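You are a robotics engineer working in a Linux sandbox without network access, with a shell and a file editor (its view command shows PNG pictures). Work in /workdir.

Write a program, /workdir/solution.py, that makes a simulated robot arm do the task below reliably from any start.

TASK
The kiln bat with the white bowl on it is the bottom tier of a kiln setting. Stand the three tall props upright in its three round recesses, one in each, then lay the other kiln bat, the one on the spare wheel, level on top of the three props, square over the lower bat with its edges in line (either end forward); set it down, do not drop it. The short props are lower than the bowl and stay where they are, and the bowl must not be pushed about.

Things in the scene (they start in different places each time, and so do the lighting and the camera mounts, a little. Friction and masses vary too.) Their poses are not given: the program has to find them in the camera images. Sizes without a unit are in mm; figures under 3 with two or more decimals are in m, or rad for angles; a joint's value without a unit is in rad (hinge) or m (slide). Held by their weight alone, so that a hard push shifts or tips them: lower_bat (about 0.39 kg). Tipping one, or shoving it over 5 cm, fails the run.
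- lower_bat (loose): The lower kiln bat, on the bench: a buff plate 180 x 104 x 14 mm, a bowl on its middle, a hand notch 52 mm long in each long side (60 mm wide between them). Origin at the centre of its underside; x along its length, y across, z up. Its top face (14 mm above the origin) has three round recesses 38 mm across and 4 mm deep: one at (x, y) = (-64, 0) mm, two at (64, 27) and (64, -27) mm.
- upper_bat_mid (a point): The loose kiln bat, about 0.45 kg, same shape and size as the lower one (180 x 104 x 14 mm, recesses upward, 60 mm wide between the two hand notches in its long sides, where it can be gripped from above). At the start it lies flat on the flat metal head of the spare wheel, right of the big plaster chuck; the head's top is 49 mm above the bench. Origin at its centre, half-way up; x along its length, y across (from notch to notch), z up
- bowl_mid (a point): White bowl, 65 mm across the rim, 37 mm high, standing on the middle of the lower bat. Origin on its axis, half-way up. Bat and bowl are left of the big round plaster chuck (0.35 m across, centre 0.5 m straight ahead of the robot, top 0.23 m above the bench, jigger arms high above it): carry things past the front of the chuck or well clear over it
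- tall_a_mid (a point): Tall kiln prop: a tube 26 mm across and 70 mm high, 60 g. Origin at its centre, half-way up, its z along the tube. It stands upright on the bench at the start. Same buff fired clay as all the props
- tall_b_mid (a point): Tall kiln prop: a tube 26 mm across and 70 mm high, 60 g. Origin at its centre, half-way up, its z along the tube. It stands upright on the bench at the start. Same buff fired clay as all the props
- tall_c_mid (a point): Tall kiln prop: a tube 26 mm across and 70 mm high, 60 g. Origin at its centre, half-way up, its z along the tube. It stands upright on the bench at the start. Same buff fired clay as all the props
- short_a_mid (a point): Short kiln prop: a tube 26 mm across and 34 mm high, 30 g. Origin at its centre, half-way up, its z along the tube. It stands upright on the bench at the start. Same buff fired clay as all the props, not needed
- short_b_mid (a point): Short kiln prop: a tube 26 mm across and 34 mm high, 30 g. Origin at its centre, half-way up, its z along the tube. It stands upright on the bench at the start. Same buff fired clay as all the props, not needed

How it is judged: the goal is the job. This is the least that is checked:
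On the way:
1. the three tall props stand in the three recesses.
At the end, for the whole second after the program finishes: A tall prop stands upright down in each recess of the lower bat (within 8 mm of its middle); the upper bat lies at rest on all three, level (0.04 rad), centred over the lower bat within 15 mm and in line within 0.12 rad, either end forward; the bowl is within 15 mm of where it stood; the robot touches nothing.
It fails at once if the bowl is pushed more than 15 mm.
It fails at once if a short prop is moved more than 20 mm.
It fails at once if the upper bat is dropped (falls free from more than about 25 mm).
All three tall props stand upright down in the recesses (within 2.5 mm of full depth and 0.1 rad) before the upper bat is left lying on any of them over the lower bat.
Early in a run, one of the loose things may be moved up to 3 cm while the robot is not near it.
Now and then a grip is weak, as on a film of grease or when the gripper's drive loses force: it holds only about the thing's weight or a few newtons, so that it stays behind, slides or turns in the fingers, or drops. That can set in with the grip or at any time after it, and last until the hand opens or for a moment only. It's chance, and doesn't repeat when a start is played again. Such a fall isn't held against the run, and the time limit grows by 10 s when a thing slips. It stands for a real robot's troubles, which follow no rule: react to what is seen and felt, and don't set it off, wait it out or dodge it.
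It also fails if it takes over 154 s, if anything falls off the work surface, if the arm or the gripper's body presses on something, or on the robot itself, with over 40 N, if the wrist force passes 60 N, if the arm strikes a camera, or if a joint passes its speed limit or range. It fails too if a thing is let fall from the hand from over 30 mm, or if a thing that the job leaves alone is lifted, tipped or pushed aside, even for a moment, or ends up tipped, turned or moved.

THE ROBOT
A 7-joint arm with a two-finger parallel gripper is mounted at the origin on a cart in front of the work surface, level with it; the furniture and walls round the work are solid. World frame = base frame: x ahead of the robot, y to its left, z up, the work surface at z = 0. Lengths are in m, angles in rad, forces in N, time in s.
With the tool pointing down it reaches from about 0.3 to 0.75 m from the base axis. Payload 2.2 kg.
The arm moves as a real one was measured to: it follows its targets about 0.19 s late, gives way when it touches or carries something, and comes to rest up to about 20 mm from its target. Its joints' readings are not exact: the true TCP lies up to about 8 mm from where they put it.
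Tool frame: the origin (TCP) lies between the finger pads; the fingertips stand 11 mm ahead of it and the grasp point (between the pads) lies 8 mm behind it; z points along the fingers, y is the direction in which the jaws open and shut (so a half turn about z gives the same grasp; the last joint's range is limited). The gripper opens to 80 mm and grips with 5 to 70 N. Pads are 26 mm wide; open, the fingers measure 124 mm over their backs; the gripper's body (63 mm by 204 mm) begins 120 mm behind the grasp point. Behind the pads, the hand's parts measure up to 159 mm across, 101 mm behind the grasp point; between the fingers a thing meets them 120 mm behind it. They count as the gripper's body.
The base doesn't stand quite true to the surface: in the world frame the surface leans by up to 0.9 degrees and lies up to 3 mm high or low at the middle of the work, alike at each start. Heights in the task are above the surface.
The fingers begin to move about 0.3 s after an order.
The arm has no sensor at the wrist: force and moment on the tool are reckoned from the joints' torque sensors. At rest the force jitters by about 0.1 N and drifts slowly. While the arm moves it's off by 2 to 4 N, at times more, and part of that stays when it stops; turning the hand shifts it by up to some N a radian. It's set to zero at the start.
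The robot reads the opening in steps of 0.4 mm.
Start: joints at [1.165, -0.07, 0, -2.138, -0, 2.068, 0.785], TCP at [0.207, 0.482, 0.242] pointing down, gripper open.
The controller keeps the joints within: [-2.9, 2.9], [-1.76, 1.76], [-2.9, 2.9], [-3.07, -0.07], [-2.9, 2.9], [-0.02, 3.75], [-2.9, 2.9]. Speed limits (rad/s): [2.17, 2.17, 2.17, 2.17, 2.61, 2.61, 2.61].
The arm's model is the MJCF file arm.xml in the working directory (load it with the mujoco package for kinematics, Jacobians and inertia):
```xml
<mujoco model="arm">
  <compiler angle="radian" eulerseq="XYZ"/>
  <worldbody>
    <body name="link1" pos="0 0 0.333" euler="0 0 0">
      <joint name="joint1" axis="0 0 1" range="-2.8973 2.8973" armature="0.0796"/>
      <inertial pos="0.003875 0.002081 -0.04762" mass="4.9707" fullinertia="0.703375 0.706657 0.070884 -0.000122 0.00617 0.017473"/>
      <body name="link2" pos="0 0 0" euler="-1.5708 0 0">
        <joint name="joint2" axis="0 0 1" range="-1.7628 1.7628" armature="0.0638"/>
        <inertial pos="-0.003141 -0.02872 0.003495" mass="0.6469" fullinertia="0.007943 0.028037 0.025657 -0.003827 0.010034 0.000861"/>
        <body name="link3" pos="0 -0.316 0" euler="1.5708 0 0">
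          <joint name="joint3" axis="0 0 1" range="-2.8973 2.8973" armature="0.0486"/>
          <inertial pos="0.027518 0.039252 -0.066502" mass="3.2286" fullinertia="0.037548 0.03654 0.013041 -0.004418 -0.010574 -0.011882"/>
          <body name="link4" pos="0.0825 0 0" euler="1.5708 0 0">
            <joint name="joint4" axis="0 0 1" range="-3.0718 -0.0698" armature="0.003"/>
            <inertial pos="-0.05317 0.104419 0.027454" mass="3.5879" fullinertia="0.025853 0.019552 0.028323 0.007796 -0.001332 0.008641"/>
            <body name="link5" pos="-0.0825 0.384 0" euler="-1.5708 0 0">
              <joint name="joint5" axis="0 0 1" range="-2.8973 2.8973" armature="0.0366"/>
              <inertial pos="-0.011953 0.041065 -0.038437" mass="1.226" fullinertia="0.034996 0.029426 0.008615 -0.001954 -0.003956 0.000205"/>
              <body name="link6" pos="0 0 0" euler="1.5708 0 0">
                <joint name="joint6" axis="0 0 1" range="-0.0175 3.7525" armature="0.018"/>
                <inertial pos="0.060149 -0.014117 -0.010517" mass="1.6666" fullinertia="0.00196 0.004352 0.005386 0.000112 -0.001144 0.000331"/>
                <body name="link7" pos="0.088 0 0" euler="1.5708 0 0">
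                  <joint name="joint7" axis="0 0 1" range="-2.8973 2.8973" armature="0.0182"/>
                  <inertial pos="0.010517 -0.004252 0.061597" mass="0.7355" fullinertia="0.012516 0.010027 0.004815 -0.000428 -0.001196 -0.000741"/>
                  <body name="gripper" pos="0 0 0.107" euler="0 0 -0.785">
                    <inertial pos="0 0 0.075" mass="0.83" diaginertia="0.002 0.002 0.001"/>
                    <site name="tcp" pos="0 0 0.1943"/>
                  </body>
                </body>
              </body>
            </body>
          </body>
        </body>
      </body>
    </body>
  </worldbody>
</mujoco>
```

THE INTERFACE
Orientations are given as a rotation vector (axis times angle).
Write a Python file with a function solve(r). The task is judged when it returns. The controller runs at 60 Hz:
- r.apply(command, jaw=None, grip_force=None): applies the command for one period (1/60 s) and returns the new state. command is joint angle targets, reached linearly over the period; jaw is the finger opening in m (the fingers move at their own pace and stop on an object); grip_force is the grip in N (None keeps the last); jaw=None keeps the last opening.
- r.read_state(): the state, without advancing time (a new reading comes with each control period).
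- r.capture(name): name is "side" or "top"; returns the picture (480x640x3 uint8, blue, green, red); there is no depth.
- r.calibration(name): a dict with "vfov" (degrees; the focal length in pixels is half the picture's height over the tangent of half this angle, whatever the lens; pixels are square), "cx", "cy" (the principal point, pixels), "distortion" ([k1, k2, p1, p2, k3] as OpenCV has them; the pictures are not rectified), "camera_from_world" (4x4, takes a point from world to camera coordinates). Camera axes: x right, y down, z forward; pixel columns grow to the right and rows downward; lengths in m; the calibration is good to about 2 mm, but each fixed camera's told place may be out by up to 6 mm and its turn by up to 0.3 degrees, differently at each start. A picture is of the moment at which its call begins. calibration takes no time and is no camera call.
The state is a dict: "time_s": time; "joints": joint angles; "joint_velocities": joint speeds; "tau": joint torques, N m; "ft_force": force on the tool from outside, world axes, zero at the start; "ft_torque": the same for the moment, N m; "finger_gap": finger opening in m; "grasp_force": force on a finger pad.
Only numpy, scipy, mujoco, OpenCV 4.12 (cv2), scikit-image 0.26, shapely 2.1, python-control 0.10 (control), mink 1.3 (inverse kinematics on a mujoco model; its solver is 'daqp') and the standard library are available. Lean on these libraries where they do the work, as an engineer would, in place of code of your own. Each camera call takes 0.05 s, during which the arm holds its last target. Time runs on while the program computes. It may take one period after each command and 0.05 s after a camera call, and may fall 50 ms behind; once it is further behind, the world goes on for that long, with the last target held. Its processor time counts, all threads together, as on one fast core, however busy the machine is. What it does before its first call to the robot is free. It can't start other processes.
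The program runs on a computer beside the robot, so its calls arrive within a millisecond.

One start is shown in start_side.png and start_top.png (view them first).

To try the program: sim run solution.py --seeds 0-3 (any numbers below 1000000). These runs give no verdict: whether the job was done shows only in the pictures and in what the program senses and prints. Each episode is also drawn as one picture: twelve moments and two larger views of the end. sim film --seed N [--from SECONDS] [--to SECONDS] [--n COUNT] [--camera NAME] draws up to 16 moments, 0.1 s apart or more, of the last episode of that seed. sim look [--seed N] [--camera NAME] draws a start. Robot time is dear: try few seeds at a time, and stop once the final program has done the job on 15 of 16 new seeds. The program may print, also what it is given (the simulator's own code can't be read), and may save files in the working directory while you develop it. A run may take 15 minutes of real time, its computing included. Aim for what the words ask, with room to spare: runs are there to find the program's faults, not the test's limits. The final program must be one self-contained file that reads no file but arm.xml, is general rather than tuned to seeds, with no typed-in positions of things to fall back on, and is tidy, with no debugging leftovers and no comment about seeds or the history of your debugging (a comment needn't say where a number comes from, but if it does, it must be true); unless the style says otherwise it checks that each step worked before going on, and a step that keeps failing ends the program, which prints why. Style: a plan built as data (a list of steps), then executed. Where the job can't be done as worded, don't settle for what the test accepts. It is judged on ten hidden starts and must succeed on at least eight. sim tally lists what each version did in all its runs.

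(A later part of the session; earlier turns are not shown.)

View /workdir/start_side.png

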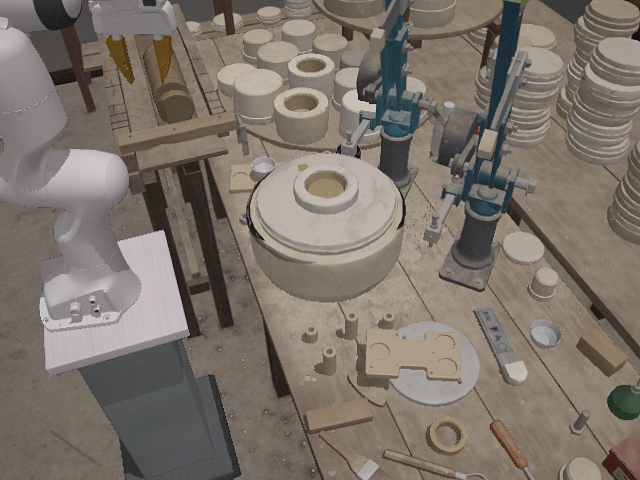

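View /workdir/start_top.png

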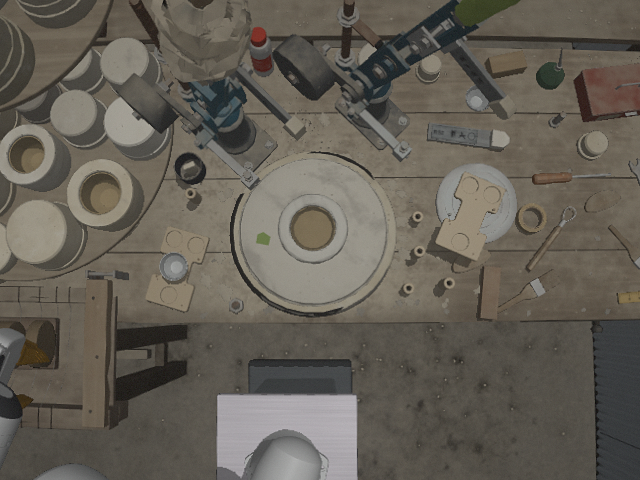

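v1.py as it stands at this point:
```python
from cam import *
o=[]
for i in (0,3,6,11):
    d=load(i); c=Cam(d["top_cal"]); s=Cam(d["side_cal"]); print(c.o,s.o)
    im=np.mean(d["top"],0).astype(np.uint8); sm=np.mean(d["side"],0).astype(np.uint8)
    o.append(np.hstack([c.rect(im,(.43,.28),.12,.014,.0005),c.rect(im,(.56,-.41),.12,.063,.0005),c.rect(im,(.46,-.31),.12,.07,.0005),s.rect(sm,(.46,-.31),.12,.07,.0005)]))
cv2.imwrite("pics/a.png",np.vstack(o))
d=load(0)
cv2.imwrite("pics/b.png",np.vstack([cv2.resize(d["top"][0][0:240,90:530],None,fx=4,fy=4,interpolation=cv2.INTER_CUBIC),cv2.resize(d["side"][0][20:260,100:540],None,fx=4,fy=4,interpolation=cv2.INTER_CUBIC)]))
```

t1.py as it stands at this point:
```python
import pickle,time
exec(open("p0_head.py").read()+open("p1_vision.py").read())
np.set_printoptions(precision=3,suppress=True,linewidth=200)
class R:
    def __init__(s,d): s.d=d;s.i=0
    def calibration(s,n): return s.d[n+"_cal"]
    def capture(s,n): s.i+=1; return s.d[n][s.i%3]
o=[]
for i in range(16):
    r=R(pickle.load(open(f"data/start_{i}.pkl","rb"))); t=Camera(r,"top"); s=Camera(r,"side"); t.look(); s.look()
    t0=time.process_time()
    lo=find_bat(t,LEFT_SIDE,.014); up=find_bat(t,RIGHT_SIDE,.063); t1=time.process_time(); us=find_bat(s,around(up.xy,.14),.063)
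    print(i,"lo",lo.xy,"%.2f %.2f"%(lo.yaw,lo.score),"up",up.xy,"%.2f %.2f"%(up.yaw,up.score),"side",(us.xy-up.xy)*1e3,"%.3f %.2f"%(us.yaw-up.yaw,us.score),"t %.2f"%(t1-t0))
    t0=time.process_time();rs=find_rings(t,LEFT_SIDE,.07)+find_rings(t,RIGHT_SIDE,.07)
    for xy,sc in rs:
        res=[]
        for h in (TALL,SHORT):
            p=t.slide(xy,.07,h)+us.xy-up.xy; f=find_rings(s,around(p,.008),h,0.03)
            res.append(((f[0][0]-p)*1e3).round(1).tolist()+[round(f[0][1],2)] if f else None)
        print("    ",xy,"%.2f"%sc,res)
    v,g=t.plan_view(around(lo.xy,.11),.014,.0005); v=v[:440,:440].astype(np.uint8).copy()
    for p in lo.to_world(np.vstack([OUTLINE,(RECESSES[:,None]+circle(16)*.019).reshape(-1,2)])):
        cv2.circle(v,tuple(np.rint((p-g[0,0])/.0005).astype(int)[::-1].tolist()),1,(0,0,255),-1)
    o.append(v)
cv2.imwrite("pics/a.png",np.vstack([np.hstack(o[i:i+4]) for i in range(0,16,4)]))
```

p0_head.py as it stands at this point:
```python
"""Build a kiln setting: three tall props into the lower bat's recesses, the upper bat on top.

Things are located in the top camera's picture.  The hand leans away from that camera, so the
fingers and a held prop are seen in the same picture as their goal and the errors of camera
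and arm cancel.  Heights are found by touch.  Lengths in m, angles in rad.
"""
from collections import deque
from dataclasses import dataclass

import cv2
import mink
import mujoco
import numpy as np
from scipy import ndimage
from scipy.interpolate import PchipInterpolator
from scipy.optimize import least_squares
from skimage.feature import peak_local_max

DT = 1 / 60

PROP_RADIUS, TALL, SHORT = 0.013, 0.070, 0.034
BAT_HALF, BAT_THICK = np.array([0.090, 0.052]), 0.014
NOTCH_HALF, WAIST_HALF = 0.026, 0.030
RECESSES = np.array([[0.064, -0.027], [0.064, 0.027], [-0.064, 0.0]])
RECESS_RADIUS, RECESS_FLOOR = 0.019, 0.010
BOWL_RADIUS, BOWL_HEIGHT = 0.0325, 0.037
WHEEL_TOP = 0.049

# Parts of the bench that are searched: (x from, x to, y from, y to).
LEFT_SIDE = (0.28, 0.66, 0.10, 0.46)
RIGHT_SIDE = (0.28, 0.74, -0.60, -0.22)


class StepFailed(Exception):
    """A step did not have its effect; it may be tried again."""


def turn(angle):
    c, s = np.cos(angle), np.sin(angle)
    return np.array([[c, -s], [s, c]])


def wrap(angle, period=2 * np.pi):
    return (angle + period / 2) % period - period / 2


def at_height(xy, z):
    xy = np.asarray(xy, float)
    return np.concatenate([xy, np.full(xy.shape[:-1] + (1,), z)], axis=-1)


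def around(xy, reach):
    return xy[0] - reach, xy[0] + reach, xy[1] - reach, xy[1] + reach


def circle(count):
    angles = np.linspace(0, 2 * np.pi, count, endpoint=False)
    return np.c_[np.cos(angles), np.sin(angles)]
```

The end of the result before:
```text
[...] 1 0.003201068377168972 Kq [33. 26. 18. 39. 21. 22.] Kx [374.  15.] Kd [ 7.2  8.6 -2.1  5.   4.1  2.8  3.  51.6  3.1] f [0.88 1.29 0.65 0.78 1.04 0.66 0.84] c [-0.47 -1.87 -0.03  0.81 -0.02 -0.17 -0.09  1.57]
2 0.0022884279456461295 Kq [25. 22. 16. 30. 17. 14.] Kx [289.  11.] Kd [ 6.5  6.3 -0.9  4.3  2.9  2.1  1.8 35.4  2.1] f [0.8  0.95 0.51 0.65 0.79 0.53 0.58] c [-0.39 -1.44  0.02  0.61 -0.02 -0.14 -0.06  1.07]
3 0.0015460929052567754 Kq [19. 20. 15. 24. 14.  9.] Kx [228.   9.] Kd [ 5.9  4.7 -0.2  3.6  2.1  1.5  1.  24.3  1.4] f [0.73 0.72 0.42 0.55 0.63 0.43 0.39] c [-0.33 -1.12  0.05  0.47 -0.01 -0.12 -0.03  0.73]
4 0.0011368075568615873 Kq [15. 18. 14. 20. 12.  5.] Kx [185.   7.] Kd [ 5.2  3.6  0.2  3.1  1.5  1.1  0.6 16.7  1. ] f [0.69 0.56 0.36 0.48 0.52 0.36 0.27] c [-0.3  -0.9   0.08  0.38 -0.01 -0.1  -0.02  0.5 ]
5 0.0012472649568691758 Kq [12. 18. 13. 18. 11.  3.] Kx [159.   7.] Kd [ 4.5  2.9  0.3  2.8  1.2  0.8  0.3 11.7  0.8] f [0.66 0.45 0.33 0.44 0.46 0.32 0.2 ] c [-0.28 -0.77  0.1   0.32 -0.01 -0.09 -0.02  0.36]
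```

```bash
cd /workdir; cat >> a2.py <<'E'
print()
Kq=np.array([40,30,50,25,35,25,10]);Kd=np.array([4,6,5,5,3,2,1])
for d in (3,4,5):
    u=np.roll(c,d,0)-q; m=abs(v)>.01; m[:12]=0
    tq=lambda p:Kq*u+p[0]*mv(Gt,u)+p[1]*mv(Gr,u)-Kd*v*p[4]-p[2]*mv(Gt,v)-p[3]*mv(Gr,v)-Ma
    f=least_squares(lambda p:(tq(p)-p[5:12]*np.sign(v)-p[12:19])[m],np.r_[400,15,37,2,1,np.ones(7),np.zeros(7)]); print(d,f.fun.std(),f.x.round(2))
    if d==4: T=tq(f.x)
import matplotlib; matplotlib.use("Agg"); import matplotlib.pyplot as plt
f,ax=plt.subplots(7,1,figsize=(16,14))
for j in range(7): ax[j].scatter(g("time_s"),T[:,j],c=np.sign(v[:,j])*(abs(v[:,j])>.003),s=4,cmap="brg");ax[j].grid()
plt.tight_layout();plt.savefig("pics/a.png")
E
python a2.py | tail -3
```

View /workdir/pics/a.png

```text
3 0.19851814843605192 [329.78  11.67  35.18   1.85   1.35   1.23   0.91   0.6    0.76   0.79   0.71   0.43  -0.26  -1.66   0.28   0.67  -0.    -0.23  -0.03]
4 0.1676575256014097 [391.01  13.08  36.59   1.75   1.25   1.19   1.07   0.65   0.87   0.81   0.7    0.49  -0.29  -1.88   0.27   0.79   0.    -0.21  -0.03]
5 0.1913367756298476 [447.74  13.3   35.54   1.48   1.16   1.14   1.22   0.7    0.99   0.81   0.69   0.53  -0.33  -2.08   0.27   0.9    0.01  -0.2   -0.03]
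```

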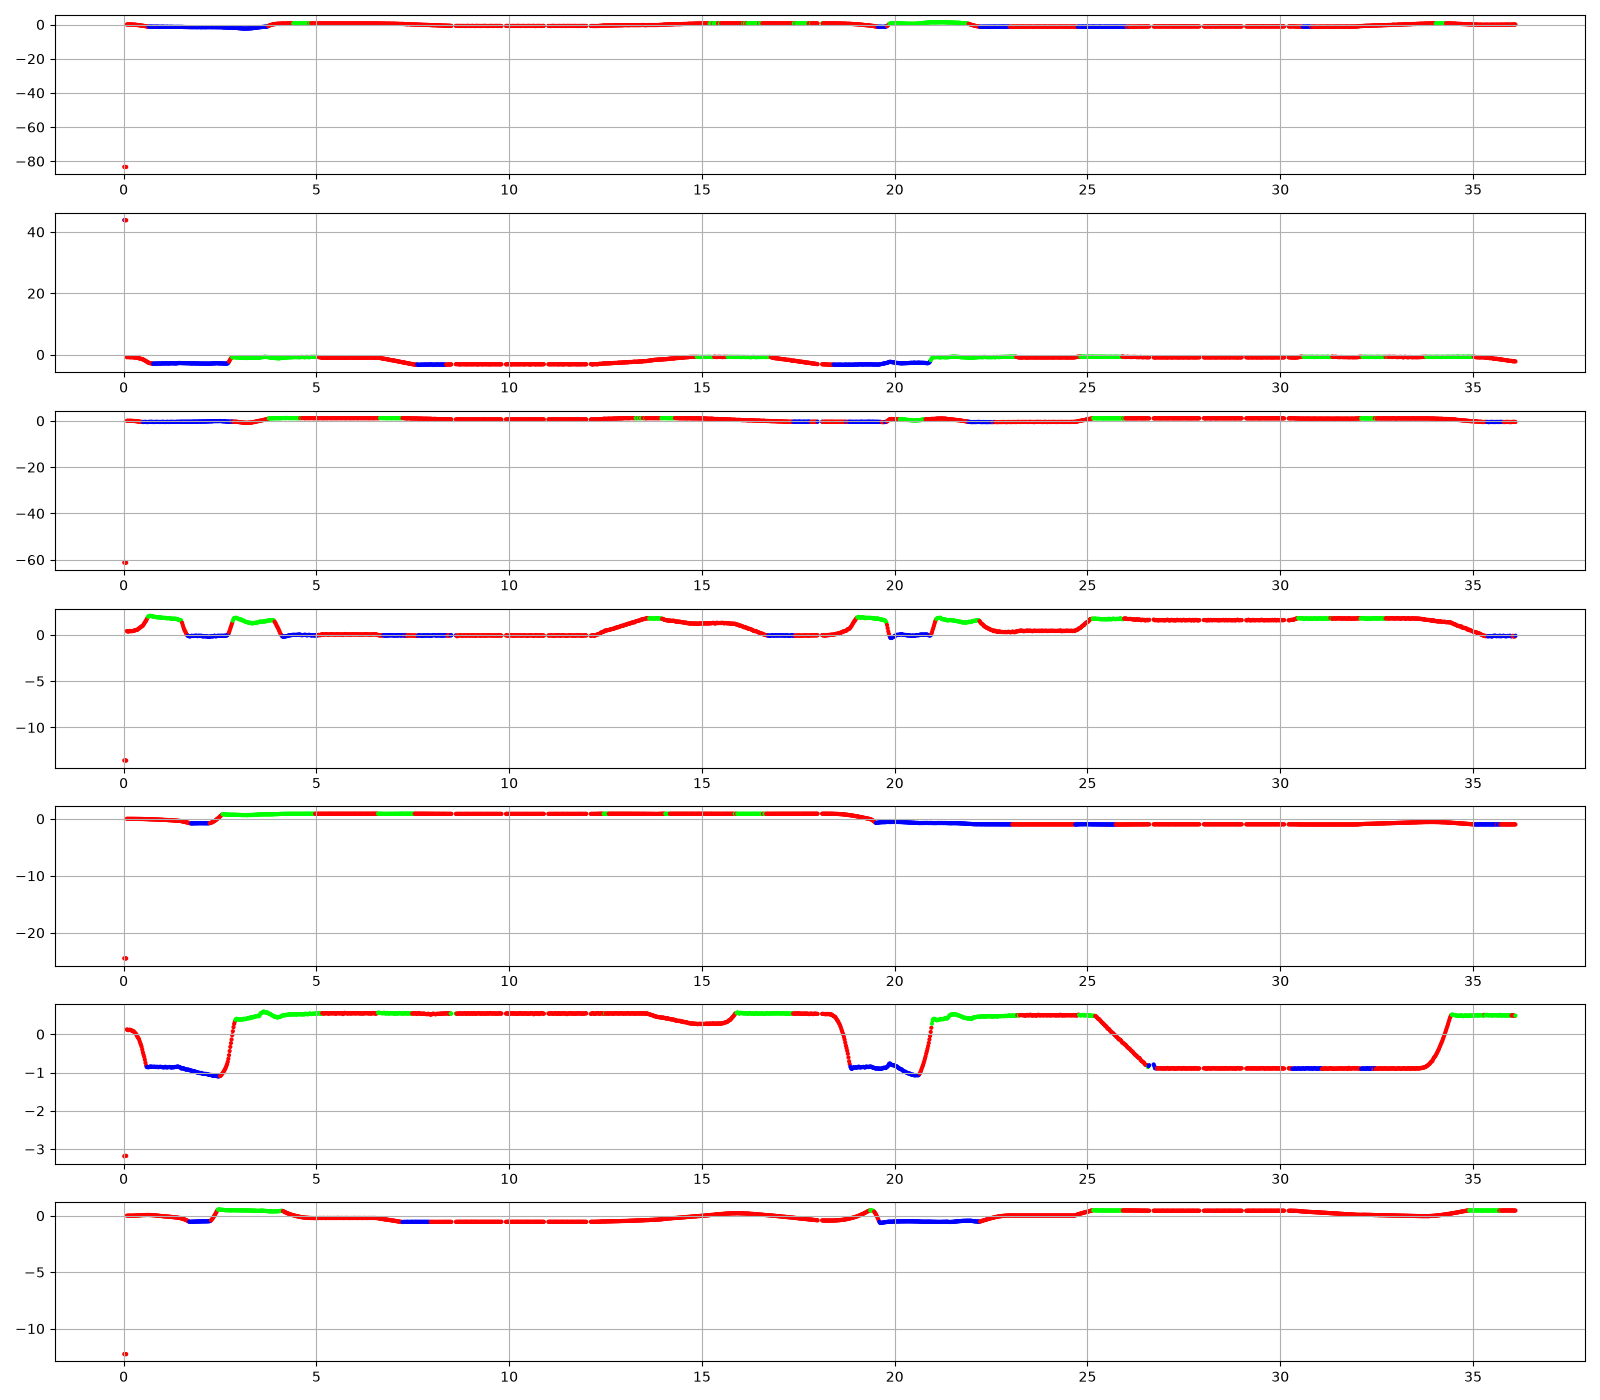

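```bash
cd /workdir; cat > p2_arm.py <<'E'
# ---------------------------------------------------------------- arm

def hand_pose(xy, z, yaw, lean):
    """A hand pose: the TCP, and the wrist leaning by `lean` towards the heading `yaw`."""
    return np.array([xy[0], xy[1], z, yaw, lean])


def raised(pose, by):
    return pose + [0, 0, by, 0, 0]


def attitude(yaw, lean):
    c, s = np.cos(yaw), np.sin(yaw)
    return np.array([[np.cos(lean) * c, s, -np.sin(lean) * c],
                     [np.cos(lean) * s, -c, -np.sin(lean) * s],
                     [-np.sin(lean), 0, -np.cos(lean)]])


class Arm:
    """Follows hand poses, making up for the servo's lag, friction and sag."""

    # The servo behaves as a joint spring plus a spring at the flange (fitted to logged motion).
    JOINT_SPRING = np.diag([40.0, 30, 50, 25, 35, 25, 10])
    JOINT_DAMPER = np.diag([5.0, 7.5, 6.2, 6.2, 3.7, 2.5, 1.2])
    FLANGE_SPRING = np.diag([400.0] * 3 + [14.0] * 3)
    FLANGE_DAMPER = np.diag([37.0] * 3 + [1.8] * 3)
    FRICTION = np.array([1.0, 1.05, 0.62, 0.84, 0.78, 0.66, 0.46])
    SAG = np.array([-0.15, -1.88, 0.27, 0.8, 0.0, -0.2, -0.03])
    DELAY = 5

    def __init__(self, robot, model):
        self.robot, self.model = robot, model
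        self.state = robot.read_state()
        self.wanted = mink.Configuration(model, self.state["joints"])
        self.actual = mink.Configuration(model, self.state["joints"])
        self.hand_task = mink.FrameTask("tcp", "site", 1.0, 0.3)
        self.elbow_task = mink.PostureTask(model, [0, 0, 0.02, 0, 0, 0, 0])
        self.limits = [mink.ConfigurationLimit(model, min_distance_from_limits=0.06)]
        position, rotation = self.tcp()
        self.pose = hand_pose(position, position[2], np.arctan2(rotation[1, 0], rotation[0, 0]), 0)
        self.history = deque([self.wanted.q] * self.DELAY, self.DELAY + 1)
        self.drag = np.zeros(7)
        self.trim = np.zeros(7)
        self.load = 0.0
        self.jaw, self.grip = 0.08, 20.0
        self.lift_forces = deque([0.0], 40)
        self.watch = None

    def tcp(self):
        self.actual.update(self.state["joints"])
        frame = self.actual.get_transform_frame_to_world("tcp", "site")
        return frame.translation().copy(), frame.rotation().as_matrix()

    def reach(self, configuration, pose, iterations):
        """Inverse kinematics; on the right the elbow swings out of the top camera's way."""
        rotation = mink.SO3.from_matrix(attitude(*pose[3:]))
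        self.hand_task.set_target(mink.SE3.from_rotation_and_translation(rotation, pose[:3]))
        share = np.clip((0.35 - np.arctan2(pose[1], pose[0])) / 0.9, 0, 1)
        self.elbow_task.set_target(np.eye(7)[2] * ELBOW_SWING * share * share * (3 - 2 * share))
        for _ in range(iterations):
            change = mink.solve_ik(configuration, [self.hand_task, self.elbow_task], 1.0, "daqp",
                                   damping=1e-6, limits=self.limits)
            configuration.integrate_inplace(change, min(1.0, 0.3 / (abs(change).max() + 1e-9)))
        return configuration.q

    def tick(self, pose, correct=True):
        """One control period.  Without `correct` the hand yields to whatever it touches."""
        self.pose = pose
        joints = self.reach(self.wanted, pose, 2)
        self.history.append(joints)
        step = joints - self.history[-2]
        acceleration = (joints - 2 * self.history[-3] + self.history[-5]) / (2 * DT) ** 2
        jacobian, inertial = np.zeros((6, 7)), np.zeros(7)
        data = self.wanted.data
        mujoco.mj_fwdPosition(self.model, data)
        mujoco.mj_jacBody(self.model, data, jacobian[:3], jacobian[3:], self.model.nbody - 1)
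        mujoco.mj_mulM(self.model, data, inertial, np.clip(acceleration, -4, 4))
        spring = self.JOINT_SPRING + jacobian.T @ self.FLANGE_SPRING @ jacobian
        damper = self.JOINT_DAMPER + jacobian.T @ self.FLANGE_DAMPER @ jacobian
        error = (self.history[0] - self.state["joints"]) * correct
        if correct:
            beyond_noise = error - np.clip(error, -0.0004, 0.0004)
            self.drag = np.clip(self.drag + (step + 1.5 * DT * beyond_noise) / 0.0005, -1, 1)
            self.trim = np.clip(self.trim + 2.0 * DT * spring @ error, -4, 4)
        else:
            self.drag *= 0.85
        torque = (self.SAG + self.trim + self.FRICTION * self.drag + damper @ step / DT
                  + inertial + jacobian[2] * self.load)
        command = joints + 0.4 * error + np.linalg.solve(spring, torque)
        self.state = self.robot.apply(command, self.jaw, self.grip)
        self.lift_forces.append(self.state["ft_force"][2])
        if self.watch:
            self.watch()

    def wait(self, seconds, correct=True):
        for _ in range(round(seconds / DT)):
            self.tick(self.pose, correct)

    def settle(self, tolerance=0.001, timeout=1.0):
        for _ in range(round(timeout / DT)):
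            self.tick(self.pose)
            if (np.linalg.norm(self.tcp()[0] - self.pose[:3]) < tolerance
                    and abs(self.wanted.q - self.state["joints"]).max() < 5 * tolerance
                    and abs(self.state["joint_velocities"]).max() < 0.015):
                return

    def move(self, *poses, speed=0.25):
        """Go through the poses without stopping, rounding the corners between them."""
        corners = np.array([self.pose, *poses])
        along = np.r_[0, np.cumsum(np.linalg.norm(np.diff(corners, axis=0)
                                                  * [1, 1, 1, 0.16, 0.3], axis=1) + 1e-6)]
        length = along[-1]
        marks = np.linspace(0, length, max(round(length / 0.004), 4))
        path = make_interp_spline(along, corners, k=1)(marks)
        padded = np.pad(path, ((40, 40), (0, 0)), "reflect", reflect_type="odd")
        path = make_interp_spline(marks, ndimage.gaussian_filter1d(padded, 7, axis=0)[40:-40])
        ramp = min(0.7, 0.25 + 2.0 * np.sqrt(length))
        pace = np.convolve(np.ones(max(round(length / speed / DT), 1)), np.hanning(round(ramp / DT)))
        for pose in path(length * np.cumsum(pace) / pace.sum()):
            self.tick(pose)

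    def touch_down(self, lowest, force, speed=0.016):
        """Lower the hand until something bears `force`; returns the TCP height then, or None."""
        trims, free = deque([self.trim], 25), None
        for count in range(round((self.pose[2] - lowest) / speed / DT) + 5):
            self.tick(raised(self.pose, -speed * DT * min(1, (count + 1) / 8)))
            trims.append(self.trim)
            forces = np.array(self.lift_forces)
            if count < 30:
                free = np.median(forces[-20:])
            if forces[-5:].mean() - free > force and self.tcp()[0][2] - self.pose[2] > 0.0028:
                height = self.tcp()[0][2]
                self.trim = trims[0]
                for pose in np.linspace(self.pose, raised(self.pose, height - self.pose[2]), 10):
                    self.tick(pose, correct=False)
                return height
        return None

    def set_jaw(self, opening, grip=None):
        """Move the fingers and wait until they stop; returns their gap."""
        self.jaw, self.grip = opening, grip or self.grip
        self.wait(0.4, correct=False)
        gaps = deque(maxlen=8)
        for _ in range(round(2.0 / DT)):
            self.tick(self.pose, correct=False)
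            gaps.append(self.state["finger_gap"])
            if abs(gaps[-1] - opening) < 0.001 or (len(gaps) == 8 and np.ptp(gaps) < 0.0005):
                break
        return gaps[-1]


E
sed -i 's/import PchipInterpolator/import make_interp_spline/; s/^WHEEL_TOP = 0.049/&\n\nELBOW_SWING = -0.5/' p0_head.py
cat > t2.py <<'E'
exec("".join(open(f).read() for f in("p0_head.py","p1_vision.py","p2_arm.py")))
np.set_printoptions(precision=3,suppress=True,linewidth=200)
Q0=np.array([1.165,-.065,0,-2.138,0,2.068,.785])
class Fake:
    def __init__(s,fs,cs):
        s.m=mujoco.MjModel.from_xml_path("arm.xml"); s.m.opt.gravity[:]=0; s.m.opt.timestep=DT/16; s.m.dof_frictionloss[:]=np.array([1.1,1.07,.65,.87,.81,.7,.49])*fs; s.m.opt.noslip_iterations=5
        s.m.dof_damping[:]=np.diag(Arm.JOINT_DAMPER); s.d=mujoco.MjData(s.m); s.d.qpos[:]=Q0; s.c=deque([Q0]*6,6); s.cs=cs; mujoco.mj_forward(s.m,s.d); s.L=[]
    def read_state(s): return dict(joints=s.d.qpos.copy(),joint_velocities=s.d.qvel.copy(),ft_force=np.zeros(3),finger_gap=.08)
    def apply(s,c,j,g):
        s.c.append(c); J=np.zeros((6,7)); mujoco.mj_jacBody(s.m,s.d,J[:3],J[3:],8)
        for k in range(16):
            u=s.c[0]+(s.c[1]-s.c[0])*(k+1)/16
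            s.d.qfrc_applied[:]=(Arm.JOINT_SPRING+J.T@Arm.FLANGE_SPRING@J)@(u-s.d.qpos)-J.T@Arm.FLANGE_DAMPER@J@s.d.qvel-Arm.SAG*s.cs; mujoco.mj_step(s.m,s.d)
        s.L.append(np.r_[s.d.site_xpos[0],a.pose[:3],s.d.qvel]); return s.read_state()
import matplotlib; matplotlib.use("Agg"); import matplotlib.pyplot as plt
f,ax=plt.subplots(4,1,figsize=(16,12)); M=mujoco.MjModel.from_xml_path("arm.xml")
for k,(fs,cs) in enumerate([(1,1),(.7,.6),(1.4,1.3)]):
    r=Fake(fs,cs); a=Arm(r,M)
    a.move(*np.array([[.25,.38,.31,1.0,.2],[.33,.15,.32,.5,.35],[.35,-.05,.32,-.3,.35],[.40,-.27,.30,-1.3,.35],[.46,-.30,.2,-1.57,.35],[.46,-.30,.125,-1.57,.35]]),speed=.4)
    a.settle(); ax[k].axvline(len(r.L)*DT)
    for d in([.004,0,0],[0,.004,0],[0,0,-.05]):
        a.move(a.pose+[*d,0,0],speed=.08);a.settle(); ax[k].axvline(len(r.L)*DT)
    a.touch_down(.04,3);a.wait(2)
    L=np.array(r.L); t=np.arange(len(L))*DT; ax[k].plot(t[4:],(L[4:,:3]-L[:-4,3:6])*1e3); ax[k].grid(); ax[k].set_ylim(-6,6)
ax[3].plot(t,L[:,6:]);plt.tight_layout();plt.savefig("pics/a.png")
S={"link5":[(0,.03,0,.06),(0,.082,0,.055),(0,0,-.22,.06),(0,.05,-.18,.05),(0,.08,-.14,.035),(0,.085,-.11,.035),(0,.09,-.08,.035),(0,.095,-.05,.035)],
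"link4":[(0,0,.02,.06),(0,0,.06,.06),(-.08,.095,0,.06),(-.08,.06,0,.06)],"link3":[(.08,.06,0,.06),(.08,.02,0,.06),(0,0,-.06,.06)],"link6":[(0,0,0,.055),(.08,.03,0,.055),(.08,-.01,0,.055)],"link7":[(0,0,.07,.047)],"gripper":[(0,y,.04,.035) for y in np.linspace(-.075,.075,5)]}
def vis(p,yaw,tilt):
    c=mink.Configuration(M,Q0); 
    for u in np.linspace(0,1,15): q=a.reach(c,np.array([.207,.482,.242,1.165,0])*(1-u)+u*hand_pose(p,.1,yaw,tilt),3)
    o=np.array([.325,-.08,1.37]); R=attitude(yaw,tilt); best=1
    for sg in(1,-1):
        t=np.r_[p,.1]+R@[-.013,sg*.025,-.01]; v=(o-t)/np.linalg.norm(o-t)
        for b,ss in S.items():
            B=c.data.body(b)
            for s in ss: w=B.xpos+B.xmat.reshape(3,3)@s[:3]-t; best=min(best,np.linalg.norm(np.cross(w,v))-s[3])
    return int(best*1e3)
for tilt in(.35,.45):
  for ELBOW_SWING in(0,-.5,-.9,.5):
    print(tilt,ELBOW_SWING,[[vis(p,y,tilt) for y in(-2.3,-1.9,-1.57,-1.2,-.8)] for p in[(.385,-.27),(.395,-.355),(.46,-.3),(.54,-.3)]])
  print("L",[[vis(p,y,tilt) for y in(.8,1.2,1.57,1.9,2.3,2.7)] for p in[(.36,.25),(.38,.3),(.5,.22),(.6,.21)]])
E
python t2.py
```

View /workdir/pics/a.png

```text
0.35 0 [[-21, -18, -30, -25, -17], [-13, -6, -20, -22, -22], [-25, -15, -24, -26, -17], [-31, -17, -24, -27, -17]]
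0.35 -0.5 [[-21, -20, -24, -28, -4], [-14, -22, -21, -24, -18], [-31, -29, -28, -16, -10], [-41, -29, -28, -10, -5]]
0.35 -0.9 [[-20, -27, -25, -8, 1], [-20, -28, -23, -15, 4], [-33, -29, -14, -2, 15], [-36, -17, -4, 6, 22]]
0.35 0.5 [[-21, -16, -19, -30, -25], [-7, 1, -2, -22, -21], [-19, -12, -10, -26, -21], [-21, -13, -6, -21, -19]]
L [[37, 55, 57, 54, 47, 37], [32, 55, 61, 58, 50, 38], [33, 58, 54, 48, 37, 24], [33, 59, 53, 45, 30, 13]]
0.45 0 [[1, 8, -7, -20, -28], [15, 18, 1, -22, -35], [-2, 8, -6, -21, -33], [-10, 5, -7, -20, -31]]
0.45 -0.5 [[1, 1, -18, -38, -29], [15, 0, -27, -36, -30], [-4, -11, -25, -34, -25], [-12, -20, -27, -29, -22]]
0.45 -0.9 [[0, -12, -33, -29, -7], [0, -30, -33, -27, -11], [-9, -21, -30, -20, -2], [-27, -31, -21, -15, 3]]
0.45 0.5 [[2, 12, 5, -14, -21], [17, 31, 22, -1, -25], [2, 15, 16, -2, -27], [0, 14, 20, 1, -26]]
L [[29, 60, 68, 65, 59, 49], [25, 57, 72, 68, 61, 50], [29, 62, 65, 59, 49, 36], [30, 64, 64, 56, 43, 27]]
```

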